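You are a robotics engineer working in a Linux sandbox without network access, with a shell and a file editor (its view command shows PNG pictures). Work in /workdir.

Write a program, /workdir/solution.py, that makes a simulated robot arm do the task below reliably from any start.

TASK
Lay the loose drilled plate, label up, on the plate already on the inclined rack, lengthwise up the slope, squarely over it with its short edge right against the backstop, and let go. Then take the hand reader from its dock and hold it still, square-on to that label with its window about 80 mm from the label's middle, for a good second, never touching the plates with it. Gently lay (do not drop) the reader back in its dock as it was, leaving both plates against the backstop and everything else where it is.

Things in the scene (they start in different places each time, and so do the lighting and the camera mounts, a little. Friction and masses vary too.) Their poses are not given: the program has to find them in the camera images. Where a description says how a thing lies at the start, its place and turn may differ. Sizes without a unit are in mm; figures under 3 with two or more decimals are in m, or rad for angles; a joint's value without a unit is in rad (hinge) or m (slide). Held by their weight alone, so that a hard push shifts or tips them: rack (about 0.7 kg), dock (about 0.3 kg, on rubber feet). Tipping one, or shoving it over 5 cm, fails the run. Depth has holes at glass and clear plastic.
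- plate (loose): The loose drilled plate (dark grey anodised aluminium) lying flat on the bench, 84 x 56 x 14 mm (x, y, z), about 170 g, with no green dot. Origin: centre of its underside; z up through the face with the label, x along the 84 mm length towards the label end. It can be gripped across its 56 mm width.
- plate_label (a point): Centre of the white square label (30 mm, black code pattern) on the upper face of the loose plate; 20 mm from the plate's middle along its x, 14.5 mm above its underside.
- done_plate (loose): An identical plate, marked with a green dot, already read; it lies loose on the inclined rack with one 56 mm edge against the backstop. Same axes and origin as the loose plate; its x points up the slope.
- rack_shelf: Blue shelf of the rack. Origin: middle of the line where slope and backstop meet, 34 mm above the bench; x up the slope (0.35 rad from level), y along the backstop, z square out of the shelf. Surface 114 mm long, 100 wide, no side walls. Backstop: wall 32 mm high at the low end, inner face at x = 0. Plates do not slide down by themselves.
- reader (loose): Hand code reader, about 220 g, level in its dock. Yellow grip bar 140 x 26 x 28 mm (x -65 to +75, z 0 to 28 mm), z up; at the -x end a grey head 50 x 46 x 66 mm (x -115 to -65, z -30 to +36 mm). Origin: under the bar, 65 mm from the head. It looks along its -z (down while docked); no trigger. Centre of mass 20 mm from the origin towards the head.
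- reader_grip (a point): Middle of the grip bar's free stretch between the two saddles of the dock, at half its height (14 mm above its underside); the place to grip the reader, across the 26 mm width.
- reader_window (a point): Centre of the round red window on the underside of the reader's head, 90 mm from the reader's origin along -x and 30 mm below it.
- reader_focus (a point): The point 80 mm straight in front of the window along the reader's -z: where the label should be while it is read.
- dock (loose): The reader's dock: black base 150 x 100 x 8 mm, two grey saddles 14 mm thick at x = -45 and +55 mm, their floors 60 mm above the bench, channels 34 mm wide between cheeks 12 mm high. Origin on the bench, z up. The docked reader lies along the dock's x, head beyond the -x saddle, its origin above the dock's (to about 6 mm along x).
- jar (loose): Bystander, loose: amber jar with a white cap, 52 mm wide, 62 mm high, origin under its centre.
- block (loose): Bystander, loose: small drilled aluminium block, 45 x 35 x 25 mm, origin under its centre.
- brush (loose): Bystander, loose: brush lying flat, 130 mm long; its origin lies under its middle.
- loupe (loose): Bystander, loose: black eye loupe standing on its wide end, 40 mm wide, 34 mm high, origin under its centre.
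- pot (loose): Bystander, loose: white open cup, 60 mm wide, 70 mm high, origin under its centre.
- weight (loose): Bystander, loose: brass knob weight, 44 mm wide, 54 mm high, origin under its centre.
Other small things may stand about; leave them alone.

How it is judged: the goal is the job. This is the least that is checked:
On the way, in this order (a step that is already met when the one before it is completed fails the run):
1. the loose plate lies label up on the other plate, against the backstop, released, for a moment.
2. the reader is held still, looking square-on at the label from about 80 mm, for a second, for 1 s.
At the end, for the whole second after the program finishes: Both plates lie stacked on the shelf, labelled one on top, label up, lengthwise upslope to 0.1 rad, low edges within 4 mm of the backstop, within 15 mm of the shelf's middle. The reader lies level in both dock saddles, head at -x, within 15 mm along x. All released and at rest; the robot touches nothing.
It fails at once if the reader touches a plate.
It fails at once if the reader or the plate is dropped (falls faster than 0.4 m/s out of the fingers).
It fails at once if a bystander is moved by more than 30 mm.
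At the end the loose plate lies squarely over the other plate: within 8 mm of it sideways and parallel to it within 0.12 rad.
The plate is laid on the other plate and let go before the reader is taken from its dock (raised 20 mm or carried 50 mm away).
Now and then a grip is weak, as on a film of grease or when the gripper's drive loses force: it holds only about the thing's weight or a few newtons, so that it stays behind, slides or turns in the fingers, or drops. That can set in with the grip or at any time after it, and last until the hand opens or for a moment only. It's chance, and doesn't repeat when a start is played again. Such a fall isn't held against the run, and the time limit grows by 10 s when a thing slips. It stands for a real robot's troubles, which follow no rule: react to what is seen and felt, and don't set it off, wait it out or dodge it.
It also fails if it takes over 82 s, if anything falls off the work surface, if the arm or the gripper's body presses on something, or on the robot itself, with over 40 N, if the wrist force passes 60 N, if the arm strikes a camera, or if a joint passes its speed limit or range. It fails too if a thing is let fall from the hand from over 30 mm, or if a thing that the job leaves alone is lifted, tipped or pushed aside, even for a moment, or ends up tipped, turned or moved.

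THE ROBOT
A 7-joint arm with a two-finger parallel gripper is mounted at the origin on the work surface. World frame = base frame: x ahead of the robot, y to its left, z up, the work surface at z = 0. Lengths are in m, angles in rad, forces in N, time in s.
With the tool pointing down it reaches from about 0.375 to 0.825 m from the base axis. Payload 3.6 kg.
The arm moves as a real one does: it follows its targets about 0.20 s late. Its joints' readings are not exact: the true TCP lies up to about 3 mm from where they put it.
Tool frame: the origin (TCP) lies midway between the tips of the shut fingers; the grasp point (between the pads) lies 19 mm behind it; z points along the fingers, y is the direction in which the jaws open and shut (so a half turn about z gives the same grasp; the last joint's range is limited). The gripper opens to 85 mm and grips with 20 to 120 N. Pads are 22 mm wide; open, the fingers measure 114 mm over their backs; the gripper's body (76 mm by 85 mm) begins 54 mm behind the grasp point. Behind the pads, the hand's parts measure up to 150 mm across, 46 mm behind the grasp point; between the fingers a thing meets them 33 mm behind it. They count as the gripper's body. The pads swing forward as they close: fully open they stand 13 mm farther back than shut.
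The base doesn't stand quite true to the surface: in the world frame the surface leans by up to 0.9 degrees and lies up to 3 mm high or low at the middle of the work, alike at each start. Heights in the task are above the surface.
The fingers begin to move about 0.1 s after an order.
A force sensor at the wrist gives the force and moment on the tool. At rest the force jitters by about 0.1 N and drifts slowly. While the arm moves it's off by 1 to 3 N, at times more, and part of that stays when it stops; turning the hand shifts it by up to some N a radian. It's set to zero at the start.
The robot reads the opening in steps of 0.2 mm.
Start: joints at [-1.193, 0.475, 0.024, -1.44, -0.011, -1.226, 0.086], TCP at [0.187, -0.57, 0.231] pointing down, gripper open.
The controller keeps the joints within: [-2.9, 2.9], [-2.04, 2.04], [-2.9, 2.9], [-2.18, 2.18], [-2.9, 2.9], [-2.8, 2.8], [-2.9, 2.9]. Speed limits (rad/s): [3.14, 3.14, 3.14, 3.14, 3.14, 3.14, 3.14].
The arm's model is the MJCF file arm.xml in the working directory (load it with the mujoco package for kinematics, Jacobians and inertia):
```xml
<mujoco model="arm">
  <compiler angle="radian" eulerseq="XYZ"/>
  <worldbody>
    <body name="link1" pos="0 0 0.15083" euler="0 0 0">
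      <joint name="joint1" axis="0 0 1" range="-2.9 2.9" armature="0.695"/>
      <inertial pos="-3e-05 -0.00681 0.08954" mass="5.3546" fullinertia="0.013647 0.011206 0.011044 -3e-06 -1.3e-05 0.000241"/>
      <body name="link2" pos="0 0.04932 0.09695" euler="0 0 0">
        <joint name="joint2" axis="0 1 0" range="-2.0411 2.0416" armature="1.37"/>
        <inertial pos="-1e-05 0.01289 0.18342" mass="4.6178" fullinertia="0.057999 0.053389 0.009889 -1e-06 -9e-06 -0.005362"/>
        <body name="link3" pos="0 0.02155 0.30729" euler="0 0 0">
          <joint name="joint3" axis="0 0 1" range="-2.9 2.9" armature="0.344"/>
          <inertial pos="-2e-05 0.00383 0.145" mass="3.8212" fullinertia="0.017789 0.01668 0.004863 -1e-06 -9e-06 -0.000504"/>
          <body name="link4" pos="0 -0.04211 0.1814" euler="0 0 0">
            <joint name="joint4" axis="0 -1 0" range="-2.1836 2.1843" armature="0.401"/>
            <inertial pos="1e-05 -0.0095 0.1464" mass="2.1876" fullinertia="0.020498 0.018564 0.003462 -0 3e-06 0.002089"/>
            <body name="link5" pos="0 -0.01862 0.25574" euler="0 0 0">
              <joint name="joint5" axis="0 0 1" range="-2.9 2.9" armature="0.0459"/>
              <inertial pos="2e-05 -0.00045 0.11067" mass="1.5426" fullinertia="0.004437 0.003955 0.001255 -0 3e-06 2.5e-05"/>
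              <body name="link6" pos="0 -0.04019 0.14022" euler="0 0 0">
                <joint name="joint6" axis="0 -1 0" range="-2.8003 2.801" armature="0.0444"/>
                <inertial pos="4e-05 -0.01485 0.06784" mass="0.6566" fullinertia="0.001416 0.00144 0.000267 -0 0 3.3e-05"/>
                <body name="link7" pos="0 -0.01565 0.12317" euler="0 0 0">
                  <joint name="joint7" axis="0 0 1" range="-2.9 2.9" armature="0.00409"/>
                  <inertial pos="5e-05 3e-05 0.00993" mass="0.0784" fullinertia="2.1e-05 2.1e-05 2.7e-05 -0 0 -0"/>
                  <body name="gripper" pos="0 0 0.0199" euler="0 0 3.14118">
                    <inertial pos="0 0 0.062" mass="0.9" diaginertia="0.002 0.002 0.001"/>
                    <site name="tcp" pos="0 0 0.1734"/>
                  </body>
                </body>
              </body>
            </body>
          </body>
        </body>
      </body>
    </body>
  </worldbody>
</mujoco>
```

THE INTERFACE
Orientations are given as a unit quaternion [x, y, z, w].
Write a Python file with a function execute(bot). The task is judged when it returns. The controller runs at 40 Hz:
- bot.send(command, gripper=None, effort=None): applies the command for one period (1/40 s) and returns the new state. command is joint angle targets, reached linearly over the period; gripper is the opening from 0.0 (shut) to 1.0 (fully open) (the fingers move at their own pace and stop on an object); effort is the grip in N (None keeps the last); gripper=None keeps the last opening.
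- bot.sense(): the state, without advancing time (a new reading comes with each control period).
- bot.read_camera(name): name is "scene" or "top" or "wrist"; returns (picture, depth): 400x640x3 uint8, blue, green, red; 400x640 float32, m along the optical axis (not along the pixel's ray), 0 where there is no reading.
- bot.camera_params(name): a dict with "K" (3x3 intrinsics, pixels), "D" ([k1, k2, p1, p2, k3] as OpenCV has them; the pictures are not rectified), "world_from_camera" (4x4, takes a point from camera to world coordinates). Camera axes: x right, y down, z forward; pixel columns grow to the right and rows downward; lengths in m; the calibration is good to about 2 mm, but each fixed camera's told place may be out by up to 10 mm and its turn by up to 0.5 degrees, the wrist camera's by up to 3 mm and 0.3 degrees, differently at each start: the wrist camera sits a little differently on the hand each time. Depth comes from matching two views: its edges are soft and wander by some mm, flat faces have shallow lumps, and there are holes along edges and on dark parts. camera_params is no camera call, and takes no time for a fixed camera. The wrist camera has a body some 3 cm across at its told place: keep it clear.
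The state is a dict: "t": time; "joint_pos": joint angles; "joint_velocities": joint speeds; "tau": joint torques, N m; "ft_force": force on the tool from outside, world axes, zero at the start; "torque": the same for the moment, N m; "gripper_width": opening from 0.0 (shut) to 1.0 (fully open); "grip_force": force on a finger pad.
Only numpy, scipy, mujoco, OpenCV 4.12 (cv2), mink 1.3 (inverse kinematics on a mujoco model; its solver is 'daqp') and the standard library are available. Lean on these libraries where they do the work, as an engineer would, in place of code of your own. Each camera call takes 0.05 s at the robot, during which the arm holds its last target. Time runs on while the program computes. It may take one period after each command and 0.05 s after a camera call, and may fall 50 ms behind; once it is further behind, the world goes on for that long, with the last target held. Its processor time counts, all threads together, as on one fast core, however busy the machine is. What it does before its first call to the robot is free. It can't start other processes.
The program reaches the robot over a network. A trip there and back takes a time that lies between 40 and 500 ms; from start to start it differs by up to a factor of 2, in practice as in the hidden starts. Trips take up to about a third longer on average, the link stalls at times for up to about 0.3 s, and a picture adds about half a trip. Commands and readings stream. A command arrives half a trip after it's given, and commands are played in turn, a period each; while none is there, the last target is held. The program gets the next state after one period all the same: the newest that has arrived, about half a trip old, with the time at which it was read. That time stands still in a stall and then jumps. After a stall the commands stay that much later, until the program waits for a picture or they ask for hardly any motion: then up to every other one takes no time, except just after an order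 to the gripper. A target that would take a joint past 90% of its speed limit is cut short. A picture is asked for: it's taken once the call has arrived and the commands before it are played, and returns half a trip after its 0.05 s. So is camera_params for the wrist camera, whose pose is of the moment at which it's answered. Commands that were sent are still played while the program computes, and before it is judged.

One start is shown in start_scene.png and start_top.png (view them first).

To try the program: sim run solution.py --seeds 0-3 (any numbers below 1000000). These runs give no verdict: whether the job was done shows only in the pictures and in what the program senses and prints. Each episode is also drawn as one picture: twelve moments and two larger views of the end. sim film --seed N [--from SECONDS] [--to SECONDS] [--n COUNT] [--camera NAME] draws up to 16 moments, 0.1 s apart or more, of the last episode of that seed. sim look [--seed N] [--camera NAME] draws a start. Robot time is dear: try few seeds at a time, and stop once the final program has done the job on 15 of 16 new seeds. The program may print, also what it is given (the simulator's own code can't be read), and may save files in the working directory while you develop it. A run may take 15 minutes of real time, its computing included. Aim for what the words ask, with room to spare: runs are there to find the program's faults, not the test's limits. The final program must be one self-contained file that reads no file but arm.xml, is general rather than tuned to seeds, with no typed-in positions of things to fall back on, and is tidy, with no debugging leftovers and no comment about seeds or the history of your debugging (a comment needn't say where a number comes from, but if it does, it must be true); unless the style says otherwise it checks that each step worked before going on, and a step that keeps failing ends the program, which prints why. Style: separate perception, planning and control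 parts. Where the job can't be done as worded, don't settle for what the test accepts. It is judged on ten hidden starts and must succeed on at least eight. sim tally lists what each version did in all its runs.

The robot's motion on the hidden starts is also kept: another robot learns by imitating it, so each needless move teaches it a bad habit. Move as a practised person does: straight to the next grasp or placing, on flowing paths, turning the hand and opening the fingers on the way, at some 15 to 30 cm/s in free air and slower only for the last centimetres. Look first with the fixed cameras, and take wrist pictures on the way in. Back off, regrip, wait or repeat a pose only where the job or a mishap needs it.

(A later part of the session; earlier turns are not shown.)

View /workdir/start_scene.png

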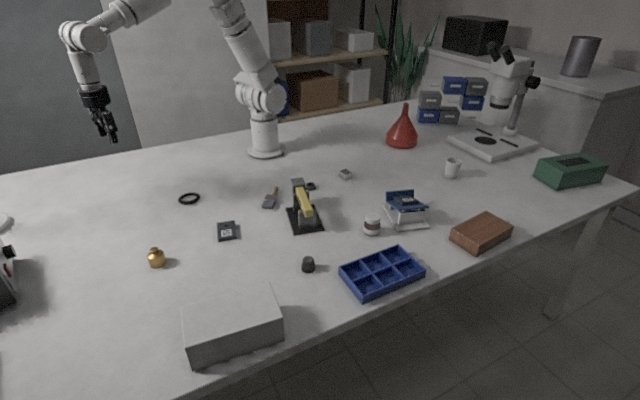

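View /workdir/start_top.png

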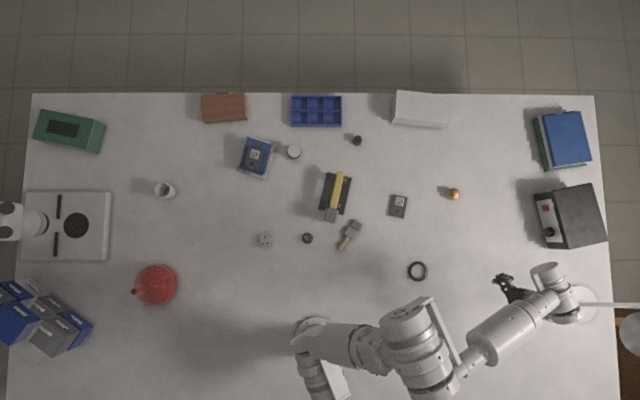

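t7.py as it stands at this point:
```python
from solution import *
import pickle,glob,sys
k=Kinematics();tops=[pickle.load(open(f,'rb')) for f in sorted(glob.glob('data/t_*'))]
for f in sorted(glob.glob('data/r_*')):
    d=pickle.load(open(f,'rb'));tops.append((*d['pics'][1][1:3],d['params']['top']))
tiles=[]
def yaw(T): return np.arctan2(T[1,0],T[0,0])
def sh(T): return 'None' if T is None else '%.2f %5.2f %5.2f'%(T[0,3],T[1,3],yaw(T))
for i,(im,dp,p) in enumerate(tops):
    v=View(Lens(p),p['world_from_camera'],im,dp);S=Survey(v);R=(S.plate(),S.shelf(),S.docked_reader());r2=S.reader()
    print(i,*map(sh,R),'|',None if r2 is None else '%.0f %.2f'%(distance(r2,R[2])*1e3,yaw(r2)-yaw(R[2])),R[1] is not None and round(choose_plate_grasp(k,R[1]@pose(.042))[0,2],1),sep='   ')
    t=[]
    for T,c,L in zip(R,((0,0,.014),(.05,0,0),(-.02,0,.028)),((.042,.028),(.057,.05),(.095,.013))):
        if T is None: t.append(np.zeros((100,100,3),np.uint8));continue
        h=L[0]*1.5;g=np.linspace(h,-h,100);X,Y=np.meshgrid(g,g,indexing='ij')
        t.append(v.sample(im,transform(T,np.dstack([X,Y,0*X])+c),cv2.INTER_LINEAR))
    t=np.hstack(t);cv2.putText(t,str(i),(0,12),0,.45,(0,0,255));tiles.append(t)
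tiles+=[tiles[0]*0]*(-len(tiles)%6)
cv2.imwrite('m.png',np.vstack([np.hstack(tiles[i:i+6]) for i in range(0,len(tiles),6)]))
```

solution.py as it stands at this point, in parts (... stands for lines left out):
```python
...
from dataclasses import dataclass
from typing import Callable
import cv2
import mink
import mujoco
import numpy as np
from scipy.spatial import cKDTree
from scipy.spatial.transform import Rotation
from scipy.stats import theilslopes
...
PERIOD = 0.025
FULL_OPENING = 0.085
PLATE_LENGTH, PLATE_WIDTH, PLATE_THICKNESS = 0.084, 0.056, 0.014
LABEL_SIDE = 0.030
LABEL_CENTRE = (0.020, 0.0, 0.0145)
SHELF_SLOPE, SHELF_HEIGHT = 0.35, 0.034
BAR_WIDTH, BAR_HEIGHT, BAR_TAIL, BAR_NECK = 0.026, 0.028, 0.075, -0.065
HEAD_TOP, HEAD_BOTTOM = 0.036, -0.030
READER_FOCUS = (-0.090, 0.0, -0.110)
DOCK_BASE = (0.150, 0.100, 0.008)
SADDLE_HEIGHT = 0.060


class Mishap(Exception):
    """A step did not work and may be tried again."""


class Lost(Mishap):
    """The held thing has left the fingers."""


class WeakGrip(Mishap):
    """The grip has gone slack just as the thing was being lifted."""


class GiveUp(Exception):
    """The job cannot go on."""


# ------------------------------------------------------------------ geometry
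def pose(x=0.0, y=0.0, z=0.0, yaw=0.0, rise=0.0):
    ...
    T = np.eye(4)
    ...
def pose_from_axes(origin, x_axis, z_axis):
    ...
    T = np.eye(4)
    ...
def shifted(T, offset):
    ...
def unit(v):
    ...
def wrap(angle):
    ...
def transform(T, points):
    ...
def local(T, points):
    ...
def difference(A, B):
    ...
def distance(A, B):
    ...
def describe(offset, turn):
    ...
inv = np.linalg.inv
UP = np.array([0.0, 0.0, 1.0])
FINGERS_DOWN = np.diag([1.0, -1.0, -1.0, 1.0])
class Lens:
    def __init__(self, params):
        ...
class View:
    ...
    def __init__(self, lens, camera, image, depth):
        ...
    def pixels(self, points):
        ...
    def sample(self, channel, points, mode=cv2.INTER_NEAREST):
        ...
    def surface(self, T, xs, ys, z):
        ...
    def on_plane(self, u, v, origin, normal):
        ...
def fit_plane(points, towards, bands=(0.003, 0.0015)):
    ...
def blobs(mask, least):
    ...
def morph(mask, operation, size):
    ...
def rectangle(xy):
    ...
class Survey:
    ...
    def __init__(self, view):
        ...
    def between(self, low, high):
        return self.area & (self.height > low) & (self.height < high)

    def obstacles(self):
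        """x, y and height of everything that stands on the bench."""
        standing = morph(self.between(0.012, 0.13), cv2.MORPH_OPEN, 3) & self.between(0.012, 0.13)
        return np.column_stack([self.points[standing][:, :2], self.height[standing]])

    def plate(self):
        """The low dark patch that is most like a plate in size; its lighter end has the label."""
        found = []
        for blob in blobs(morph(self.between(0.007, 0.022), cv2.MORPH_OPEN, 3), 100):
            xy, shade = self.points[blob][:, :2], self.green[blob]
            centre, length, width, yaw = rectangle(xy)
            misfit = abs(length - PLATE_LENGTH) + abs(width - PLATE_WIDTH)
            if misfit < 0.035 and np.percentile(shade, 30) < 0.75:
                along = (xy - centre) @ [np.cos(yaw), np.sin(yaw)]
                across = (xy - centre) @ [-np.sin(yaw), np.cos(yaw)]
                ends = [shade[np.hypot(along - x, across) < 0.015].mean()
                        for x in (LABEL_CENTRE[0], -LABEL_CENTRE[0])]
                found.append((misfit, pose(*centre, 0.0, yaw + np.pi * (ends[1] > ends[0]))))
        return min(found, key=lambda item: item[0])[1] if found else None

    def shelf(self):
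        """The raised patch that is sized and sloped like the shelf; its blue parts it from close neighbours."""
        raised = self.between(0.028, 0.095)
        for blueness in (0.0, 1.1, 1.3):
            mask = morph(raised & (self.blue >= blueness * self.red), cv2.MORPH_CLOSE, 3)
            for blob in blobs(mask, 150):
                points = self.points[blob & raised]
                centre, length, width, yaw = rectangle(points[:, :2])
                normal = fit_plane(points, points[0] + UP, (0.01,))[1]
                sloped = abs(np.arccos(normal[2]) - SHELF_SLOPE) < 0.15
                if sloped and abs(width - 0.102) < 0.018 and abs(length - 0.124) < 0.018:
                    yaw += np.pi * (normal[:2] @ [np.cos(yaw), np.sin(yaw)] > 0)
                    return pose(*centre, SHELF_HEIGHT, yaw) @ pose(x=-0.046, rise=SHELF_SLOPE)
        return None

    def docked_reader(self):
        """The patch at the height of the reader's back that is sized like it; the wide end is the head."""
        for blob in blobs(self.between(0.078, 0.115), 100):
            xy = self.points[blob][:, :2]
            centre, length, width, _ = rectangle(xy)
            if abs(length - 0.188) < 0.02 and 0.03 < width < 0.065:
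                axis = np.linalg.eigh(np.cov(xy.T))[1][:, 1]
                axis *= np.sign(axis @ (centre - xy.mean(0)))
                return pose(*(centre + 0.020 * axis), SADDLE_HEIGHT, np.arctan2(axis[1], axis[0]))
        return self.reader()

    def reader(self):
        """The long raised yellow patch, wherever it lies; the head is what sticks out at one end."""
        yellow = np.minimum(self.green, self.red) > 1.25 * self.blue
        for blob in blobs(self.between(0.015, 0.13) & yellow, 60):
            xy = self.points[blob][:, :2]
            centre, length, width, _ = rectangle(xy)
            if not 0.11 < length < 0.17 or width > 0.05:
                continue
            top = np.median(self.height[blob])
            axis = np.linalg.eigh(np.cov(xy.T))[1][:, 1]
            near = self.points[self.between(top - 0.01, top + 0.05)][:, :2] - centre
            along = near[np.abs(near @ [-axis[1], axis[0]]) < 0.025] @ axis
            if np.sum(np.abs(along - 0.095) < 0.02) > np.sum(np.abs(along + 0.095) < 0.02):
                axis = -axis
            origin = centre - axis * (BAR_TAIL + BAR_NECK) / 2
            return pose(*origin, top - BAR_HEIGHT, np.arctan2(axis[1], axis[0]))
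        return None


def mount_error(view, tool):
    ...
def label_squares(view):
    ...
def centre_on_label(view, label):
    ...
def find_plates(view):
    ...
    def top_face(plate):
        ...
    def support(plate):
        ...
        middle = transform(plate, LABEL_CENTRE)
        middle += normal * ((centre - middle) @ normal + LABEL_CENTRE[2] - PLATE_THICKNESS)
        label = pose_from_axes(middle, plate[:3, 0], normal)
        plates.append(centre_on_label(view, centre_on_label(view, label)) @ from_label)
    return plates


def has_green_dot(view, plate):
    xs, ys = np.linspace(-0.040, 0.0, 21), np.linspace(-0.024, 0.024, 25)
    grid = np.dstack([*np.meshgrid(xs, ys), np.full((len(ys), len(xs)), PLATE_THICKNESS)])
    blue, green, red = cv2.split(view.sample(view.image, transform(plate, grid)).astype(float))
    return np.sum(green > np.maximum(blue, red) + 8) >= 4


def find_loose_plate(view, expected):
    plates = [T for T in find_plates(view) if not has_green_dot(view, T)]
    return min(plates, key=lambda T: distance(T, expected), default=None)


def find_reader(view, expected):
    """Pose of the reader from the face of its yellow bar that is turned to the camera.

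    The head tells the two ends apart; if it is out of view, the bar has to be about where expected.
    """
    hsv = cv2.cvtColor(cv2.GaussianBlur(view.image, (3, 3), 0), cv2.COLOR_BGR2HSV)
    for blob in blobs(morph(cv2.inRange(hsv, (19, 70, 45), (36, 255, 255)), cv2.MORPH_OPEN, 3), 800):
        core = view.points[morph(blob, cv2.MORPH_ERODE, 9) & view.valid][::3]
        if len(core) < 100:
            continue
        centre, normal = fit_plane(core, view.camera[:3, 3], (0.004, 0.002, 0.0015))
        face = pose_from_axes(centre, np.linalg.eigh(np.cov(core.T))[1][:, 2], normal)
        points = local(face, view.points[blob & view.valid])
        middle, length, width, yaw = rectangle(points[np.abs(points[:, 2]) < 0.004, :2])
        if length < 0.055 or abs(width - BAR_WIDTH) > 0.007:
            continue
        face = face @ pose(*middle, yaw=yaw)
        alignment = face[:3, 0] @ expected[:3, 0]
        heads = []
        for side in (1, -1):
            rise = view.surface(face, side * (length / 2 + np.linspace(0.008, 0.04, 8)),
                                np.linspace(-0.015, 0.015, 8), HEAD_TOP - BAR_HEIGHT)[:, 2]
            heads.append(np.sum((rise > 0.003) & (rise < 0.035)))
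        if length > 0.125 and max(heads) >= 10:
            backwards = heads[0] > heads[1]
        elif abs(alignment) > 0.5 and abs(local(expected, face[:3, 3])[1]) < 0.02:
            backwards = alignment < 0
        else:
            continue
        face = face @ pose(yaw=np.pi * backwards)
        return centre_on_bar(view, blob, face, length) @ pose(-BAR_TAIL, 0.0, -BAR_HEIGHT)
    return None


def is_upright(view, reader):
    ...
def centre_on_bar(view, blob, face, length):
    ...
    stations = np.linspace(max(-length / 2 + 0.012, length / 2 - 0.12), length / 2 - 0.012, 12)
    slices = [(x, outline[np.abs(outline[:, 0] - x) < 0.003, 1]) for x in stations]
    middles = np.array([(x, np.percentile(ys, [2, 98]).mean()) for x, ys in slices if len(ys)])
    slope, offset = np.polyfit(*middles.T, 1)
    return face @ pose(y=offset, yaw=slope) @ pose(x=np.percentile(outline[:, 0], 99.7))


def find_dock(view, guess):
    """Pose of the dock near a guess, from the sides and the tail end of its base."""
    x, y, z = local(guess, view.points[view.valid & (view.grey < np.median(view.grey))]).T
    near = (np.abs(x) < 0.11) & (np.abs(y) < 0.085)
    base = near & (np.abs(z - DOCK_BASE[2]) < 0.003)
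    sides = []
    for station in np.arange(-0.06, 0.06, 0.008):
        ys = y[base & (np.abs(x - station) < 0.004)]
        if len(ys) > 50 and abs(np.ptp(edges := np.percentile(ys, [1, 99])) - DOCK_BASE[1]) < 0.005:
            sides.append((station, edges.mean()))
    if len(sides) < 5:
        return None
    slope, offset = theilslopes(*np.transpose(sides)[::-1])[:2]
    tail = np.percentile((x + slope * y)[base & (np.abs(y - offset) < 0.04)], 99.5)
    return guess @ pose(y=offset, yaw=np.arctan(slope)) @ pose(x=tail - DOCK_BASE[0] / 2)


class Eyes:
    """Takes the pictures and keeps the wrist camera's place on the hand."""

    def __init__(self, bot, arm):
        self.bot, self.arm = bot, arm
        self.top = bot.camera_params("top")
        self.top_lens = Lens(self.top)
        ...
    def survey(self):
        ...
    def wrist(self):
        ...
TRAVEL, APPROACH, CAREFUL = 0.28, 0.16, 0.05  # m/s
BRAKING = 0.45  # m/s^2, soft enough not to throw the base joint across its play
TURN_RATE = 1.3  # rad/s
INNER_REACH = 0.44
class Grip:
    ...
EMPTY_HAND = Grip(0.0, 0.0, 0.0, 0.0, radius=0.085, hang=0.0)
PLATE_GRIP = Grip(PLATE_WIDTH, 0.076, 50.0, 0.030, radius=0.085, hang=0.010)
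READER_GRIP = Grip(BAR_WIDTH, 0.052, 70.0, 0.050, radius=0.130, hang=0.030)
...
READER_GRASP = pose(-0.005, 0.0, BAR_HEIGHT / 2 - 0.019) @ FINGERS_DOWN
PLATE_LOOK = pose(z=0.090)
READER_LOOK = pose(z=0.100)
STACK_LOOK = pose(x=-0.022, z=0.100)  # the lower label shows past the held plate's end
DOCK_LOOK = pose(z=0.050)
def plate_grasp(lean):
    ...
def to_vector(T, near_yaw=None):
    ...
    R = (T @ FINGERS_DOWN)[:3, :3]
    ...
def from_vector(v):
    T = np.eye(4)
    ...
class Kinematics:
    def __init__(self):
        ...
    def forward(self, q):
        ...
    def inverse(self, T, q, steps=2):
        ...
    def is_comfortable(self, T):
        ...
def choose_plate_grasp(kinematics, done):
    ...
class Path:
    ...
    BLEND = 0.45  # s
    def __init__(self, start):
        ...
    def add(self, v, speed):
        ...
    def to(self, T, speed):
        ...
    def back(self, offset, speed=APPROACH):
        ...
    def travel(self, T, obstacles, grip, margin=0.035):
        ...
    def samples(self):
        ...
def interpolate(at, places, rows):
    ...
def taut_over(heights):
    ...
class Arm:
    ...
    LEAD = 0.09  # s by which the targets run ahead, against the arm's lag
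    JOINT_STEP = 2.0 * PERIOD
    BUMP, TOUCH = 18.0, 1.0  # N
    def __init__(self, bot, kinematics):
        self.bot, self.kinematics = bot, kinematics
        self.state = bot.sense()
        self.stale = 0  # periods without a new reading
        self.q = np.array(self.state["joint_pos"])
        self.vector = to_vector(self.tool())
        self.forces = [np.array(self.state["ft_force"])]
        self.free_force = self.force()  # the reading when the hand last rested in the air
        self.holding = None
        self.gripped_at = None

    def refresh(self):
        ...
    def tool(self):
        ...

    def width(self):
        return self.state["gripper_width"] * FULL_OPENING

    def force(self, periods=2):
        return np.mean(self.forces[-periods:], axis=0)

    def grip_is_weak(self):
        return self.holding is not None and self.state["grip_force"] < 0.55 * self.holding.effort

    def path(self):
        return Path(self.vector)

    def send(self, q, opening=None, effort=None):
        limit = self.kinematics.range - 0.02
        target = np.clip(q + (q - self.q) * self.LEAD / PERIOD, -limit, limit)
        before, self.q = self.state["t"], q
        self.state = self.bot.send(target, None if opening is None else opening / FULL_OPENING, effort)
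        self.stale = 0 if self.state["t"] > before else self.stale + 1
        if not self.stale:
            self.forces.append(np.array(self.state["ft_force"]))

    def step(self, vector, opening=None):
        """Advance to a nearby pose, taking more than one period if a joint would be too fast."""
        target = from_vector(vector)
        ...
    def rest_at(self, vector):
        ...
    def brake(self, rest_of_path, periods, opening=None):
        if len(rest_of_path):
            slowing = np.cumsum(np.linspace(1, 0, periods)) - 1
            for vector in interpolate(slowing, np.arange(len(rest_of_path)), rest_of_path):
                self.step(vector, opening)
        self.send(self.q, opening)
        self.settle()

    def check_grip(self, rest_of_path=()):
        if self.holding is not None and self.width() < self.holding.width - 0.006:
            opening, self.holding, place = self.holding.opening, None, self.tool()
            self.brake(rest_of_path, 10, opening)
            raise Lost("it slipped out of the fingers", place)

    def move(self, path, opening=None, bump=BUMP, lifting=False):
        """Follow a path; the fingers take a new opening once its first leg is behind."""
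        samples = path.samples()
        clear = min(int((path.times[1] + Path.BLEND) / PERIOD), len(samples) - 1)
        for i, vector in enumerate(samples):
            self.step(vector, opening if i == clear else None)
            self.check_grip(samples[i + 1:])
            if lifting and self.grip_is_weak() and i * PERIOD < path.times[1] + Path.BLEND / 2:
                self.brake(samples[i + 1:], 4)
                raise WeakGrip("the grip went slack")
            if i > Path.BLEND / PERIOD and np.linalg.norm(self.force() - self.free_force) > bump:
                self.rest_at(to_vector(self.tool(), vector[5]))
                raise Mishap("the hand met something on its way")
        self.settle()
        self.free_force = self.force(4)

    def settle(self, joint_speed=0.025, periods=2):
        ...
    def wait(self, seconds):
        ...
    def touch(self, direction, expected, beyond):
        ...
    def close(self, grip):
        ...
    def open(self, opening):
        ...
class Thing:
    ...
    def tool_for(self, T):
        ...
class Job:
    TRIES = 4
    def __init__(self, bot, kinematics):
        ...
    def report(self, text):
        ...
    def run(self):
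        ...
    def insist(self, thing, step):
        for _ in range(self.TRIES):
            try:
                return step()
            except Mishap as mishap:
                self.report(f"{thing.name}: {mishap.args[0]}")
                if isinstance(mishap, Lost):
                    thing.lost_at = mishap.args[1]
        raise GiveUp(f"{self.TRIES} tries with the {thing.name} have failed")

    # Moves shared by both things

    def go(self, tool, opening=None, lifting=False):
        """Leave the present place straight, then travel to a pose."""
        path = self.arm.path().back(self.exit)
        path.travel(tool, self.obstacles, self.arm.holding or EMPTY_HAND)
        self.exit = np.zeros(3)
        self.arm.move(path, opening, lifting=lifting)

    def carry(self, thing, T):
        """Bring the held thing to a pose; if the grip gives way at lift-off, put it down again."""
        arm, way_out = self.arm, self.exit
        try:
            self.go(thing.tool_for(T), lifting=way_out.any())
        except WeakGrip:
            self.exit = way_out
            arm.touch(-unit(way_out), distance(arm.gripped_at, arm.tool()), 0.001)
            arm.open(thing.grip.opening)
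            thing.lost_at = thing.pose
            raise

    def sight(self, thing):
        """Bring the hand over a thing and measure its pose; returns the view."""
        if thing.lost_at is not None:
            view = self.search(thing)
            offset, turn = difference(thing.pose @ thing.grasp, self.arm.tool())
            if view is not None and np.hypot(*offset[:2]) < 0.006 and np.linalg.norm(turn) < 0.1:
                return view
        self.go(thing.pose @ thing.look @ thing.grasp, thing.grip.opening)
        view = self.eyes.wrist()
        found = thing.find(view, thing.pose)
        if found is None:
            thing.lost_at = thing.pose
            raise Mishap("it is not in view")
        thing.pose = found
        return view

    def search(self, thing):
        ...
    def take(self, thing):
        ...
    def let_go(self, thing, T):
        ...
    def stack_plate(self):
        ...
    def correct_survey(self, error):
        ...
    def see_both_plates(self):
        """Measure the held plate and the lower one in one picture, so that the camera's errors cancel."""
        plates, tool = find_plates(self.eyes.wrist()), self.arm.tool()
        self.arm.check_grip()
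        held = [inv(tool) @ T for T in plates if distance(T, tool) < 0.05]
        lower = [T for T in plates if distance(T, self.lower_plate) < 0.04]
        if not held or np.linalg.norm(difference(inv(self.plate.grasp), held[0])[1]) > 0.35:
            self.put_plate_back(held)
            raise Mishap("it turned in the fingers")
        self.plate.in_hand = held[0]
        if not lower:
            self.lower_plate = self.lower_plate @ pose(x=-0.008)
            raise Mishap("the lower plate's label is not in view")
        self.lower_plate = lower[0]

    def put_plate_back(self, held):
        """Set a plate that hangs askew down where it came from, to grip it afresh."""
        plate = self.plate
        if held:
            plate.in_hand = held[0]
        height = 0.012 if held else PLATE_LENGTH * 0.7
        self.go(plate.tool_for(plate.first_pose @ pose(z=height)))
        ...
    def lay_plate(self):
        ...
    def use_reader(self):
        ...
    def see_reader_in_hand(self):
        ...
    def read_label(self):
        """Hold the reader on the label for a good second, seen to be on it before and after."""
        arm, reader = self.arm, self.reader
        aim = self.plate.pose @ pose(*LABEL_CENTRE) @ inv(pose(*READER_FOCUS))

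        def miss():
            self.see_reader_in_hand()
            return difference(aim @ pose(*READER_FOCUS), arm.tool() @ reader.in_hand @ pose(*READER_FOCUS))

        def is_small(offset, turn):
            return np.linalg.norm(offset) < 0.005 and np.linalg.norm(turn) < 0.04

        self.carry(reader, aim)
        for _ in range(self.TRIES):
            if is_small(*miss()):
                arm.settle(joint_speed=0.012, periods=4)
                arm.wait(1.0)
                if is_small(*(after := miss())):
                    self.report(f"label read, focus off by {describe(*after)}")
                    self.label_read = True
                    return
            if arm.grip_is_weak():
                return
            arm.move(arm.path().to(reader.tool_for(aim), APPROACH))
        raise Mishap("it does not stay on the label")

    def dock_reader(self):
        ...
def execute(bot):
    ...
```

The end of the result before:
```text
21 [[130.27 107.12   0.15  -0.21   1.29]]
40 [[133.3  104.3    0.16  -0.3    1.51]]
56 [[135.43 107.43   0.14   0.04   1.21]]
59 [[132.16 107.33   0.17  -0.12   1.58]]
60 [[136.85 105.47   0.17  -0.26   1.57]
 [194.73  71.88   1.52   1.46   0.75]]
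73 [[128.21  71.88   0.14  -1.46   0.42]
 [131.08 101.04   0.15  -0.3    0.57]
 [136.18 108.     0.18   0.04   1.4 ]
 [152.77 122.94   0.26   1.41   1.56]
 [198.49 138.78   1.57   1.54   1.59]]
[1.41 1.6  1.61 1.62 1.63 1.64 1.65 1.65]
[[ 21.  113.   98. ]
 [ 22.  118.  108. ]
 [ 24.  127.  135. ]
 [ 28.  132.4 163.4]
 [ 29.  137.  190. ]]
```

```bash
cd /workdir; python - <<'E'
s=open('solution.py').read()
def rep(a,b):
    global s
    assert s.count(a)==1,(s.count(a),a)
    s=s.replace(a,b)
rep('''                normal = fit_plane(points, points[0] + UP, (0.01,))[1]
                sloped = abs(np.arccos(normal[2]) - SHELF_SLOPE) < 0.15
                if sloped and abs(width - 0.102) < 0.018 and abs(length - 0.124) < 0.018:
                    yaw += np.pi * (normal[:2] @ [np.cos(yaw), np.sin(yaw)] > 0)
                    return pose(*centre, SHELF_HEIGHT, yaw) @ pose(x=-0.046, rise=SHELF_SLOPE)
''','''                lean = fit_plane(points, points[0] + UP, (0.01,))[1][:2] @ [np.cos(yaw), np.sin(yaw)]
                if 0.07 < abs(lean) < 0.45 and 0.088 < width < 0.122 and 0.112 < length < 0.152:
                    upslope = yaw + np.pi * (lean > 0)
                    return pose(*centre, SHELF_HEIGHT, upslope) @ pose(x=-0.046, rise=SHELF_SLOPE)
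''')
i=s.index("    def plate(self):");j=s.index("    def shelf(self):")
s=s[:i]+'''    def plate(self):
        """The low patch that is most like a plate in size and has a lighter end, where the label is."""
        found = []
        for lowest in (0.007, 0.010):
            for blob in blobs(morph(self.between(lowest, 0.022), cv2.MORPH_OPEN, 3), 100):
                xy, shade = self.points[blob][:, :2], self.green[blob]
                centre, length, width, yaw = rectangle(xy)
                misfit = abs(length - PLATE_LENGTH) + abs(width - PLATE_WIDTH)
                if misfit > 0.035:
                    continue
                to_label = LABEL_CENTRE[0] * np.array([np.cos(yaw), np.sin(yaw)])
                ahead, behind = (shade[np.argsort(np.linalg.norm(xy - spot, axis=1))[:40]].mean()
                                 for spot in (centre + to_label, centre - to_label))
                if max(ahead, behind) > 1.1 * min(ahead, behind):
                    found.append((misfit, pose(*centre, 0.0, yaw + np.pi * (behind > ahead))))
            if found:
                return min(found, key=lambda item: item[0])[1]
        return None

'''+s[j:]
rep('''            xy = self.points[blob][:, :2]
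            centre, length, width, _ = rectangle(xy)
            if not 0.11 < length < 0.17 or width > 0.05:
                continue
            top = np.median(self.height[blob])
''','''            top = np.percentile(self.height[blob], 70)
            xy = self.points[blob & (self.height > top - 0.012)][:, :2]
            centre, length, width, _ = rectangle(xy)
            if not 0.11 < length < 0.17 or width > 0.05:
                continue
''')
rep("(19, 70, 45)","(18, 65, 40)")
i=s.index("def find_dock(");j=s.index("class Eyes:")
s=s[:i]+'''def find_dock(view, guess):
    return fit_slab(view.points[view.valid & (view.grey < np.median(view.grey))], guess, DOCK_BASE)


'''+s[j:]
rep('''def has_green_dot(''','''def fit_slab(points, guess, size):
    """Slide and turn a slab's frame in its plane until it fits the sides and the +x end of its top."""
    length, width, thickness = size
    x, y, z = local(guess, points).T
    top = (np.abs(x) < length / 2 + 0.025) & (np.abs(y) < width / 2 + 0.025) & (np.abs(z - thickness) < 0.003)
    x, y, middles = x[top], y[top], []
    for station in np.arange(-length / 2, length / 2, 0.005):
        ys = y[np.abs(x - station) < 0.0025]
        if len(ys) > 30 and abs(np.ptp(edges := np.percentile(ys, [1, 99])) - width) < 0.005:
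            middles.append((edges.mean(), station))
    if len(middles) < 5:
        return None
    slope, offset = theilslopes(*np.transpose(middles), method="joint")[:2]
    end = np.percentile((x + slope * (y - offset))[np.abs(y - offset - slope * x) < 0.4 * width], 99.5)
    return guess @ pose(y=offset, yaw=np.arctan(slope)) @ pose(x=end - length / 2)


def plate_by_shape(view, expected):
    """A plate close to where it is expected, from depth alone: for when glare hides its label."""
    plate = expected
    for half_width in (0.008, 0.02):
        points = view.surface(plate, np.linspace(0.0, 0.03, 15), np.linspace(-half_width, half_width, 15),
                              PLATE_THICKNESS)
        points = points[np.abs(points[:, 2] - PLATE_THICKNESS) < 0.007]
        if len(points) < 100:
            return None
        centre, normal = fit_plane(transform(plate, points), view.camera[:3, 3])
        origin = plate[:3, 3] + normal * ((centre - plate[:3, 3]) @ normal - PLATE_THICKNESS)
        plate = fit_slab(view.points[view.valid], pose_from_axes(origin, plate[:3, 0], normal),
                         (PLATE_LENGTH, PLATE_WIDTH, PLATE_THICKNESS))
        if plate is None:
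            return None
    return plate


def plate_near(view, plates, expected, radius):
    near = [T for T in plates if distance(T, expected) < radius]
    return near[0] if near else plate_by_shape(view, expected)


def has_green_dot(''')
rep('''    return min(plates, key=lambda T: distance(T, expected), default=None)
''','''    return plate_near(view, sorted(plates, key=lambda T: distance(T, expected)), expected, np.inf)
''')
rep('''        plates, tool = find_plates(self.eyes.wrist()), self.arm.tool()
        self.arm.check_grip()
        held = [inv(tool) @ T for T in plates if distance(T, tool) < 0.05]
        lower = [T for T in plates if distance(T, self.lower_plate) < 0.04]
        if not held or np.linalg.norm(difference(inv(self.plate.grasp), held[0])[1]) > 0.35:
            self.put_plate_back(held)
            raise Mishap("it turned in the fingers")
        self.plate.in_hand = held[0]
        if not lower:
            self.lower_plate = self.lower_plate @ pose(x=-0.008)
            raise Mishap("the lower plate's label is not in view")
        self.lower_plate = lower[0]

    def put_plate_back(self, held):
        """Set a plate that hangs askew down where it came from, to grip it afresh."""
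        plate = self.plate
        if held:
            plate.in_hand = held[0]
        height = 0.012 if held else PLATE_LENGTH * 0.7
''','''        plate, view, tool = self.plate, self.eyes.wrist(), self.arm.tool()
        self.arm.check_grip()
        plates = find_plates(view)
        held = plate_near(view, plates, tool @ plate.in_hand, 0.05)
        if held is None:
            self.put_plate_back(height=0.7 * PLATE_LENGTH)
            raise Mishap("it hangs out of view in the fingers")
        plate.in_hand = inv(tool) @ held
        if np.linalg.norm(difference(inv(plate.grasp), plate.in_hand)[1]) > 0.35:
            self.put_plate_back(height=0.012)
            raise Mishap("it turned in the fingers")
        lower = plate_near(view, plates, self.lower_plate, 0.04)
        if lower is None:
            self.lower_plate = self.lower_plate @ pose(x=-0.008)
            raise Mishap("the lower plate is not in view")
        self.lower_plate = lower

    def put_plate_back(self, height):
        """Feel the plate down from a height onto where it came from, to grip it afresh."""
        plate = self.plate
''')
# weak grip handling
rep('''    """The grip has gone slack just as the thing was being lifted."""''','''    """The pad force has fallen away."""''')
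rep('''    def grip_is_weak(self):
        return self.holding is not None and self.state["grip_force"] < 0.55 * self.holding.effort

''','')
rep('''            self.forces.append(np.array(self.state["ft_force"]))

    def step''','''            self.forces.append(np.array(self.state["ft_force"]))
            weak = self.holding is not None and self.state["grip_force"] < 0.55 * self.holding.effort
            self.slack = self.slack + 1 if weak else 0

    def step''')
rep("        self.q = np.array(self.state[\"joint_pos\"])\n","        self.slack = 0  # readings in a row with a weak grip\n        self.q = np.array(self.state[\"joint_pos\"])\n")
rep('''    def move(self, path, opening=None, bump=BUMP, lifting=False):
        """Follow a path; the fingers take a new opening once its first leg is behind."""
''','''    def move(self, path, opening=None, bump=BUMP, stop_if_slack=False):
        """Follow a path; the fingers take a new opening once its first leg is behind.

        A weak grip stops the move during lift-off, and later if asked and if it lasts.
        """
''')
rep('''            if lifting and self.grip_is_weak() and i * PERIOD < path.times[1] + Path.BLEND / 2:
                self.brake(samples[i + 1:], 4)
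''','''            if self.slack and (self.is_lifting_off() or stop_if_slack and self.slack > 8):
                self.brake(samples[i + 1:], 4 if self.is_lifting_off() else 10)
''')
rep('''    def path(self):
''','''    def is_lifting_off(self):
        return self.gripped_at is not None and distance(self.gripped_at, self.tool()) < 0.010

    def path(self):
''')
rep("        self.gripped_at = None\n","        self.gripped_at = None  # the tool's pose at the grip, until the thing has been carried off\n")
rep('''        self.settle()
        self.free_force''','''        self.gripped_at = None
        self.settle()
        self.free_force''')
rep('''                self.brake(samples[i + 1:], 4 if self.is_lifting_off() else 10)
                raise WeakGrip("the grip went slack")
''','''                early = self.is_lifting_off()
                self.brake(samples[i + 1:], 4 if early else 10)
                raise WeakGrip("the grip went slack", early)
''')
rep("def go(self, tool, opening=None, lifting=False):","def go(self, tool, opening=None, stop_if_slack=False):")
rep("opening, lifting=lifting)","opening, stop_if_slack=stop_if_slack)")
i=s.index("    def carry(");j=s.index("    def sight(")
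s=s[:i]+'''    def carry(self, thing, T, stop_if_slack=False):
        """Bring the held thing to a pose; False if it stopped on the way with a weak grip."""
        arm, way_out = self.arm, self.exit
        try:
            self.go(thing.tool_for(T), stop_if_slack=stop_if_slack)
        except WeakGrip as weak:
            if not weak.at_lift_off:
                return False
            self.exit = way_out
            arm.touch(-unit(way_out), distance(arm.gripped_at, arm.tool()), 0.001)
            arm.open(thing.grip.opening)
            thing.lost_at = thing.pose
            raise
        return True

'''+s[j:]
rep('''        self.carry(reader, aim)
''','''        if not self.carry(reader, aim, stop_if_slack=True):
            return
''')
rep("if arm.grip_is_weak():","if arm.slack:")
rep("np.linalg.norm(offset) < 0.005 and","np.linalg.norm(offset) < 0.007 and")
rep('''    """The held thing has left the fingers."""
''','''    """The held thing has left the fingers."""

    def __init__(self, place):
        super().__init__("it slipped out of the fingers")
        self.place = place
''')
rep('''    """The pad force has fallen away."""
''','''    """The pad force has fallen away."""

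    def __init__(self, at_lift_off):
        super().__init__("the grip went slack")
        self.at_lift_off = at_lift_off
''')
rep('Lost("it slipped out of the fingers", place)','Lost(place)')
rep('WeakGrip("the grip went slack", early)','WeakGrip(early)')
rep("{mishap.args[0]}","{mishap}");rep("mishap.args[1]","mishap.place")
open('solution.py','w').write(s)
E
sed -i "s/Lost('FAKE loss',/Lost(/" inj2.txt
python t7.py | awk '{print}' | grep -c None; python t7.py | grep None
cat > t9.py <<'E'
# depth-only plate fit against the label fit, and dock fit, on the logged pictures
from solution import *
import pickle,glob,time
np.set_printoptions(precision=2,suppress=True,linewidth=170)
k=Kinematics();rng=np.random.default_rng(0);E={};D=[]
for f in sorted(glob.glob('data/r_*')):
    d=pickle.load(open(f,'rb'));lens=Lens(d['params']['wrist']);M=inv(k.forward(d['pics'][0][3]['joint_pos']))@d['params']['wrist']['world_from_camera'];seat=None
    for i,(n,im,dp,s) in enumerate(d['pics'][2:]):
        if n!='wrist': continue
        tool=k.forward(s['joint_pos']);v=View(lens,tool@M,im,dp)
        if i<3:
          for T in find_plates(v):
            key=(i,distance(T,tool)<.05);a=.018 if i==0 else .007 if not key[1] else .002
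            t=time.time();S=plate_by_shape(v,T@pose(*rng.uniform(-1,1,3)*[a,a,.003],rng.uniform(-1,1)*a*10));t=time.time()-t
            E.setdefault(key,[]).append(np.r_[np.concatenate(difference(T,S))*1e3,t*1e3] if S is not None else np.full(7,np.nan))
        elif seat is None:
            seat=find_reader(v,pose(z=9))
            if seat is not None: d0=find_dock(v,pose_from_axes(seat[:3,3],seat[:3,0],UP)@pose(z=-.06))
        elif distance(tool,seat)<.06 and distance(tool,seat)>.03:
            d1=find_dock(v,pose_from_axes(seat[:3,3],seat[:3,0],UP)@pose(z=-.06));D.append(np.concatenate(difference(d0,d1))*1e3 if d0 is not None and d1 is not None else np.full(6,np.nan))
E['dock']=D
for key,e in E.items(): e=np.array(e);print(key,len(e),np.isnan(e[:,0]).sum(),'\n',np.nanmean(e,0),'\n',np.nanmax(abs(e),0))
E
python t9.py
```

```text
0
(0, np.False_) 24 0 
 [ -0.11  -0.     0.05  -0.35 -15.75  -0.25  18.19] 
 [ 0.73  0.39  0.22  8.89 22.56  8.45 22.54]
(1, np.True_) 22 0 
 [  0.27   0.16   0.06   0.27 -15.97  -3.52  18.84] 
 [ 0.5   0.34  0.33  8.8  21.36  9.51 21.15]
(1, np.False_) 24 0 
 [ -0.45   0.     0.03   1.54 -21.41   2.42  17.18] 
 [ 0.96  0.77  0.26 12.3  36.39 29.66 18.25]
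(2, np.True_) 23 0 
 [  0.26   0.17   0.09  -0.2  -13.09  -3.85  19.12] 
 [ 0.58  0.37  0.23  8.56 19.74  8.3  20.74]
(2, np.False_) 4 0 
 [ -0.5    0.17  -0.04   2.31 -19.14  -2.36  16.39] 
 [ 1.23  0.4   0.32  7.32 36.36 17.19 16.8 ]
dock 24 0 
 [0.41 0.3  0.   0.   0.   1.06] 
 [3.14 2.   0.   0.   0.   8.43]
```

```bash
cd /workdir; python - <<'E'
s=open('solution.py').read()
def rep(a,b):
    global s
    assert s.count(a)==1,(s.count(a),a)
    s=s.replace(a,b)
rep("np.linspace(0.0, 0.03, 15), np.linspace(-half_width, half_width, 15),\n                              PLATE_THICKNESS)","LABEL_CENTRE[0] + np.linspace(-0.013, 0.013, 15),\n                              np.linspace(-half_width, half_width, 15), PLATE_THICKNESS)")
rep("        arm, way_out = self.arm, self.exit\n","        arm = self.arm\n")
rep("""            self.exit = way_out
            arm.touch(-unit(way_out),""","""            self.exit = thing.pose[:3, 2] * thing.grip.lead_in
            arm.touch(-thing.pose[:3, 2],""")
open('solution.py','w').write(s)
E
cat > t10.py <<'E'
from solution import *
import pickle,glob,sys
np.set_printoptions(precision=2,suppress=True,linewidth=170)
k=Kinematics();tops=[pickle.load(open(f,'rb')) for f in sorted(glob.glob('data/t_*'))]
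for f in sorted(glob.glob('data/r_*')):
    d=pickle.load(open(f,'rb'));tops.append((*d['pics'][1][1:3],d['params']['top']))
class B:
    def __init__(s): s.q=np.array([-1.197,.4755,.0265,-1.44,-.008,-1.224,.084]);s.t=0
    def sense(s): return dict(t=s.t,joint_pos=s.q,joint_velocities=np.zeros(7),ft_force=np.zeros(3),grip_force=0,gripper_width=1)
    def send(s,q,g=None,e=None): s.t+=.025;s.q=s.arm.q;s.log.append((s.q,s.arm.vector));return s.sense()
rng=np.random.default_rng(1)
for i,(im,dp,p) in enumerate(tops):
  S=Survey(View(Lens(p),p['world_from_camera'],im,dp));P0,sh,R=S.plate(),S.shelf(),S.docked_reader();O=S.obstacles()
  for hard in (0,1):
    P=P0 if not hard else pose(*P0[:3,3],np.arctan2(P0[1,3],P0[0,3])+np.pi+rng.uniform(-.15,.15))
    b=B();b.log=[];a=Arm(b,k);b.arm=a;low=sh@pose(.042);st=low@pose(z=.014);g=choose_plate_grasp(k,low);errs=[]
    def mv(path,T): a.move(path);errs.append(np.abs(np.concatenate(difference(T,a.tool()))).max()*1e3)
    def go(T,grip,ex=np.zeros(3)): mv(a.path().back(ex).travel(T,O,grip),T)
    def to(T): mv(a.path().to(T,.16),T)
    try:
        go(P@pose(yaw=rng.uniform(-.2,.2))@PLATE_LOOK@g,EMPTY_HAND);to(P@g);qg=a.q;n1=len(b.log);go(st@STACK_LOOK@g,PLATE_GRIP,UP*.03);n2=len(b.log);to(st@g)
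        if not hard:
            go(R@READER_LOOK@READER_GRASP,EMPTY_HAND,st[:3,2]*.03);to(R@READER_GRASP);n3=len(b.log)
            go(st@pose(*LABEL_CENTRE)@inv(pose(*READER_FOCUS))@READER_GRASP,READER_GRIP,UP*.05);go(R@DOCK_LOOK@READER_GRASP,READER_GRIP);n4=len(b.log);to(R@READER_GRASP)
    except GiveUp as e: print(i,hard,e);continue
    Q=np.array([l[0] for l in b.log]);V=np.diff(Q,axis=0)/.025;A=np.diff(V,axis=0)/.025
    tr=max(distance(k.forward(q),from_vector(v1)) for (q,_),(_,v1) in zip(b.log,b.log[1:]))*1e3
    x,y,z=local(P@g@FINGERS_DOWN,O).T;o=np.hypot(*local(P,O)[:,:2].T)>.058
    cl=np.min(np.where(z>.05,np.hypot(np.maximum(abs(x)-.038,0),np.maximum(abs(y)-.075,0)),np.hypot(np.maximum(abs(x)-.02,0),np.maximum(abs(y)-.055,0)))[o])*1e3
    flag=max(errs)>2 or abs(V).max()>1.9 or abs(A).max()>12 or tr>3 or (cl<25 and not hard)
    if flag or i<3: print(i,hard,'err',np.array(errs),'track %.1f vmax %.2f amax %.1f clear %.0f t %.1f'%(tr,abs(V).max(),abs(A).max(),cl,b.t),'qg',qg,'q4min %.2f'%Q[:,3].min())
E
python t10.py
```

```text
0 0 err [0. 0. 0. 0. 0. 0. 0. 0. 0.] track 0.0 vmax 0.64 amax 3.6 clear 73 t 16.5 qg [-0.38  0.89  0.05 -1.34 -0.05 -0.92 -0.47] q4min -1.77
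0 1 err [0. 0. 0. 0.] track 0.0 vmax 1.30 amax 25.6 clear 63 t 8.7 qg [-0.68  0.86  0.53 -1.47 -0.49 -0.95 -2.86] q4min -1.72
1 0 err [0. 0. 0. 0. 0. 0. 0. 0. 0.] track 0.0 vmax 1.17 amax 4.3 clear 144 t 18.2 qg [ 0.47  0.88  0.   -1.35 -0.   -0.91  1.43] q4min -1.99
1 1 err [0. 0. 0. 0.] track 0.0 vmax 1.04 amax 8.7 clear 106 t 10.1 qg [ 0.34  0.85  0.23 -1.42 -0.22 -0.9  -2.86] q4min -2.01
2 0 err [0. 0. 0. 0. 0. 0. 0. 0. 0.] track 0.0 vmax 1.07 amax 3.8 clear 23 t 17.0 qg [-0.2   0.69 -0.03 -1.79  0.03 -0.66  2.  ] q4min -1.91
2 1 err [0. 0. 0. 0.] track 0.0 vmax 1.38 amax 19.4 clear 28 t 9.2 qg [-0.36  0.65  0.2  -1.86 -0.19 -0.65 -2.86] q4min -1.87
3 0 err [0. 0. 0. 0. 0. 0. 0. 0. 0.] track 0.0 vmax 1.26 amax 20.1 clear 119 t 19.0 qg [ 0.01  0.55  0.12 -2.09 -0.12 -0.51 -1.6 ] q4min -2.14
3 1 err [0. 0. 0. 0.] track 0.0 vmax 1.96 amax 40.9 clear 91 t 8.8 qg [ 0.31  0.65 -0.3  -1.97  0.33 -0.57  2.86] q4min -2.14
4 1 err [0. 0. 0. 0.] track 0.0 vmax 1.87 amax 67.3 clear 88 t 8.7 qg [-0.15  0.81 -0.33 -1.62  0.34 -0.77  2.86] q4min -1.87
5 0 err [0. 0. 0. 0. 0. 0. 0. 0. 0.] track 0.0 vmax 1.27 amax 4.3 clear 14 t 15.0 qg [-0.27  0.6  -0.02 -1.99  0.02 -0.56  2.19] q4min -2.07
6 1 err [0. 0. 0. 0.] track 0.0 vmax 1.72 amax 43.4 clear 104 t 9.5 qg [ 0.49  0.85 -0.51 -1.63  0.54 -0.8   2.86] q4min -1.95
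7 1 err [0. 0. 0. 0.] track 0.0 vmax 1.28 amax 21.6 clear 108 t 8.2 qg [-0.05  0.93 -0.48 -1.43  0.5  -0.9   2.86] q4min -1.78
8 1 err [0. 0. 0. 0.] track 0.0 vmax 1.60 amax 48.8 clear 107 t 8.2 qg [-0.34  0.83 -0.36 -1.58  0.37 -0.8   2.86] q4min -2.05
9 1 err [0. 0. 0. 0.] track 0.0 vmax 1.43 amax 37.7 clear 59 t 9.3 qg [ 0.41  0.99 -0.62 -1.41  0.64 -0.95  2.86] q4min -1.83
11 0 err [0. 0. 0. 0. 0. 0. 0. 0. 0.] track 0.0 vmax 1.35 amax 35.1 clear 88 t 14.7 qg [-0.43  0.81  0.09 -1.48  0.18 -0.83  1.61] q4min -2.14
11 1 err [0. 0. 0. 0.] track 0.0 vmax 1.53 amax 22.5 clear 70 t 8.4 qg [-0.08  0.83 -0.32 -1.57  0.41 -0.6   2.86] q4min -2.14
12 0 err [0. 0. 0. 0. 0. 0. 0. 0. 0.] track 0.0 vmax 1.84 amax 35.2 clear 85 t 16.5 qg [-0.45  0.69  0.   -1.78 -0.   -0.67  1.84] q4min -2.14
12 1 err [0. 0. 0. 0.] track 0.0 vmax 1.62 amax 13.2 clear 88 t 9.0 qg [-0.62  0.66  0.24 -1.85 -0.24 -0.67 -2.86] q4min -2.14
13 1 err [0. 0. 0. 0.] track 0.0 vmax 1.25 amax 36.8 clear 62 t 9.4 qg [ 0.74  0.75 -0.36 -1.76  0.38 -0.7   2.86] q4min -2.03
14 1 err [0. 0. 0. 0.] track 0.0 vmax 1.60 amax 36.1 clear 73 t 8.7 qg [ 0.3   0.91 -0.54 -1.54  0.56 -0.86  2.86] q4min -2.07
15 0 err [0. 0. 0. 0. 0. 0. 0. 0. 0.] track 0.0 vmax 1.33 amax 3.6 clear 18 t 18.1 qg [ 0.51  0.64  0.04 -1.89 -0.04 -0.61  1.47] q4min -2.03
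15 1 err [0. 0. 0. 0.] track 0.0 vmax 1.64 amax 53.0 clear 56 t 10.3 qg [ 0.8   0.76 -0.4  -1.77  0.43 -0.7   2.86] q4min -2.02
16 1 err [0. 0. 0. 0.] track 0.0 vmax 1.48 amax 38.5 clear 101 t 9.6 qg [ 0.48  0.74 -0.3  -1.76  0.32 -0.69  2.86] q4min -2.03
17 0 err [0. 0. 0. 0. 0. 0. 0. 0. 0.] track 0.0 vmax 1.67 amax 5.4 clear 19 t 17.8 qg [-0.18  0.75 -0.   -1.64  0.   -0.75  1.19] q4min -2.05
17 1 err [0. 0. 0. 0.] track 0.0 vmax 1.79 amax 67.4 clear 55 t 9.3 qg [ 0.15  0.94 -0.58 -1.49  0.6  -0.9   2.86] q4min -2.00
18 1 err [0. 0. 0. 0.] track 3.1 vmax 1.99 amax 38.8 clear 37 t 9.2 qg [ 0.56  0.76 -0.52 -1.84  0.57 -0.69  2.86] q4min -2.03
19 1 err [0. 0. 0. 0.] track 0.0 vmax 1.57 amax 38.1 clear 158 t 10.0 qg [ 0.77  0.79 -0.29 -1.64  0.31 -0.75  2.86] q4min -2.07
21 1 err [0. 0. 0. 0.] track 0.0 vmax 1.81 amax 54.3 clear 129 t 8.8 qg [-0.25  0.85 -0.32 -1.53  0.33 -0.82  2.86] q4min -2.06
22 1 err [0. 0. 0. 0.] track 0.0 vmax 1.28 amax 27.8 clear 87 t 8.3 qg [-0.17  1.02 -0.48 -1.23  0.48 -1.    2.86] q4min -2.05
23 0 err [0. 0. 0. 0. 0. 0. 0. 0. 0.] track 0.0 vmax 1.11 amax 4.7 clear 18 t 19.8 qg [ 0.14  0.79  0.07 -1.56 -0.07 -0.8  -2.52] q4min -2.07
24 0 err [0. 0. 0. 0. 0. 0. 0. 0. 0.] track 0.0 vmax 0.68 amax 4.2 clear 20 t 15.5 qg [-0.23  0.88  0.   -1.35 -0.   -0.91  0.66] q4min -1.86
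24 1 err [0. 0. 0. 0.] track 0.0 vmax 1.84 amax 74.1 clear 18 t 8.6 qg [ 0.04  1.06 -0.59 -1.2   0.6  -1.04  2.86] q4min -1.91
25 1 err [0. 0. 0. 0.] track 0.0 vmax 1.33 amax 46.0 clear 95 t 8.2 qg [ 0.3   0.66 -0.32 -1.95  0.36 -0.58  2.86] q4min -2.03
26 0 err [0. 0. 0. 0. 0. 0. 0. 0. 0.] track 0.0 vmax 0.96 amax 5.0 clear 7 t 15.9 qg [ 0.37  0.84  0.04 -1.44 -0.04 -0.86 -0.68] q4min -2.11
26 1 err [0. 0. 0. 0.] track 0.0 vmax 1.76 amax 26.1 clear 11 t 9.9 qg [ 0.57  0.94 -0.34 -1.33  0.34 -0.93  2.86] q4min -2.14
28 0 err [0. 0. 0. 0. 0. 0. 0. 0. 0.] track 0.0 vmax 0.86 amax 3.6 clear 17 t 17.8 qg [ 0.71  0.79  0.02 -1.56 -0.01 -0.8   1.44] q4min -2.03
28 1 err [0. 0. 0. 0.] track 0.0 vmax 1.25 amax 22.8 clear 27 t 10.1 qg [ 0.63  0.77  0.15 -1.59 -0.14 -0.79 -2.83] q4min -2.05
31 0 err [0. 0. 0. 0. 0. 0. 0. 0. 0.] track 0.0 vmax 1.38 amax 16.6 clear 101 t 17.1 qg [-0.84  0.67  0.4  -1.83 -0.38 -0.71 -2.86] q4min -1.96
32 1 err [0. 0. 0. 0.] track 0.0 vmax 1.09 amax 29.9 clear 7 t 9.5 qg [ 0.14  0.88  0.4  -1.38 -0.37 -0.96 -2.86] q4min -1.93
33 1 err [0. 0. 0. 0.] track 0.0 vmax 1.81 amax 55.6 clear 124 t 8.3 qg [ 0.53  0.76 -0.36 -1.74  0.38 -0.71  2.86] q4min -2.01
34 0 err [0. 0. 0. 0. 0. 0. 0. 0. 0.] track 0.0 vmax 1.16 amax 4.9 clear 0 t 16.9 qg [ 0.3   0.9   0.03 -1.31 -0.03 -0.93 -0.66] q4min -1.91
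34 1 err [0. 0. 0. 0.] track 0.0 vmax 1.53 amax 46.4 clear 0 t 10.2 qg [ 0.55  1.05 -0.5  -1.17  0.5  -1.04  2.86] q4min -1.96
37 1 err [0. 0. 0. 0.] track 0.0 vmax 1.29 amax 27.7 clear 134 t 9.9 qg [ 0.99  0.96 -0.57 -1.44  0.59 -0.92  2.86] q4min -2.09
39 0 err [0. 0. 0. 0. 0. 0. 0. 0. 0.] track 0.0 vmax 1.40 amax 21.2 clear 61 t 17.7 qg [ 0.05  0.81 -0.   -1.5   0.   -0.83  2.59] q4min -2.14
39 1 err [0. 0. 0. 0.] track 0.0 vmax 1.63 amax 32.8 clear 48 t 8.9 qg [ 0.27  0.93 -0.42 -1.39  0.43 -0.91  2.86] q4min -2.14
40 1 err [0. 0. 0. 0.] track 0.0 vmax 1.69 amax 33.5 clear 33 t 8.2 qg [ 0.58  0.6  -0.26 -2.06  0.3  -0.52  2.86] q4min -2.11
41 0 err [0. 0. 0. 0. 0. 0. 0. 0. 0.] track 0.0 vmax 1.87 amax 18.2 clear 78 t 18.6 qg [ 0.7   0.74  0.04 -1.67 -0.04 -0.74  2.05] q4min -2.14
43 1 err [0. 0. 0. 0.] track 0.0 vmax 1.04 amax 25.3 clear 67 t 10.4 qg [ 0.49  0.82  0.22 -1.47 -0.21 -0.87 -2.86] q4min -2.04
44 1 err [0. 0. 0. 0.] track 0.0 vmax 1.44 amax 21.4 clear 102 t 10.1 qg [ 0.78  1.01 -0.42 -1.22  0.42 -1.    2.86] q4min -2.02
45 1 err [0. 0. 0. 0.] track 0.0 vmax 1.45 amax 16.1 clear 60 t 10.5 qg [ 0.96  1.01 -0.49 -1.25  0.5  -1.    2.86] q4min -2.01
46 1 err [0. 0. 0. 0.] track 0.0 vmax 1.41 amax 12.3 clear 33 t 9.0 qg [-0.44  0.79  0.29 -1.55 -0.28 -0.84 -2.86] q4min -1.77
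48 1 err [0. 0. 0. 0.] track 0.0 vmax 1.57 amax 42.5 clear 90 t 10.2 qg [ 0.83  0.87 -0.35 -1.48  0.36 -0.85  2.86] q4min -2.05
49 1 err [0. 0. 0. 0.] track 0.0 vmax 1.28 amax 15.5 clear 68 t 9.5 qg [ 0.03  0.63  0.23 -1.9  -0.23 -0.64 -2.86] q4min -2.03
51 1 err [0. 0. 0. 0.] track 0.0 vmax 1.43 amax 13.5 clear 52 t 9.2 qg [-0.36  0.79  0.14 -1.54 -0.14 -0.82 -2.85] q4min -1.78
52 1 err [0. 0. 0. 0.] track 0.0 vmax 1.19 amax 12.1 clear 53 t 8.6 qg [-0.13  0.76  0.23 -1.61 -0.22 -0.8  -2.86] q4min -1.93
53 1 err [0. 0. 0. 0.] track 0.0 vmax 1.28 amax 28.9 clear 136 t 8.4 qg [ 0.08  1.02 -0.57 -1.29  0.58 -1.    2.86] q4min -2.06
54 1 err [0. 0. 0. 0.] track 0.0 vmax 1.45 amax 44.3 clear 46 t 9.6 qg [ 0.65  0.83 -0.37 -1.59  0.38 -0.79  2.86] q4min -2.01
55 0 err [0. 0. 0. 0. 0. 0. 0. 0. 0.] track 0.0 vmax 1.53 amax 35.2 clear 115 t 19.4 qg [ 0.8   0.76 -0.13 -1.65  0.21 -0.55  2.86] q4min -2.14
55 1 err [0. 0. 0. 0.] track 0.0 vmax 1.52 amax 29.6 clear 109 t 10.1 qg [ 0.98  0.85 -0.41 -1.58  0.5  -0.61  2.86] q4min -2.14
56 1 err [0. 0. 0. 0.] track 0.0 vmax 1.42 amax 36.5 clear 121 t 9.0 qg [ 0.28  0.69 -0.24 -1.84  0.25 -0.64  2.86] q4min -1.99
57 0 err [0. 0. 0. 0. 0. 0. 0. 0. 0.] track 0.0 vmax 0.98 amax 5.4 clear 12 t 17.1 qg [-0.05  0.8   0.06 -1.52 -0.06 -0.82 -0.56] q4min -1.99
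57 1 err [0. 0. 0. 0.] track 0.0 vmax 1.26 amax 30.8 clear 11 t 8.8 qg [-0.23  0.77  0.34 -1.59 -0.33 -0.83 -2.86] q4min -1.93
58 1 err [0. 0. 0. 0.] track 0.0 vmax 1.08 amax 17.9 clear 80 t 8.8 qg [ 0.12  0.67  0.24 -1.8  -0.24 -0.69 -2.86] q4min -2.03
59 1 err [0. 0. 0. 0.] track 0.0 vmax 1.86 amax 72.7 clear 65 t 8.8 qg [-0.36  0.92 -0.3  -1.35  0.3  -0.91  2.86] q4min -1.83
62 0 err [0. 0. 0. 0. 0. 0. 0. 0. 0.] track 0.0 vmax 1.13 amax 18.0 clear 66 t 17.9 qg [ 0.46  0.8   0.04 -1.52  0.08 -0.77  2.07] q4min -2.14
62 1 err [0. 0. 0. 0.] track 0.0 vmax 1.26 amax 43.5 clear 27 t 9.7 qg [ 0.83  0.95 -0.55 -1.43  0.6  -0.82  2.86] q4min -2.14
63 0 err [0. 0. 0. 0. 0. 0. 0. 0. 0.] track 0.0 vmax 1.29 amax 20.8 clear 138 t 16.3 qg [-0.26  0.97 -0.26 -1.23  0.26 -0.98  2.86] q4min -1.93
63 1 err [0. 0. 0. 0.] track 0.0 vmax 1.39 amax 47.3 clear 140 t 8.7 qg [-0.2   1.02 -0.41 -1.19  0.41 -1.01  2.86] q4min -1.93
65 1 err [0. 0. 0. 0.] track 0.0 vmax 1.18 amax 22.0 clear 72 t 10.2 qg [ 0.45  0.9   0.29 -1.3  -0.27 -0.98 -2.86] q4min -2.01
```

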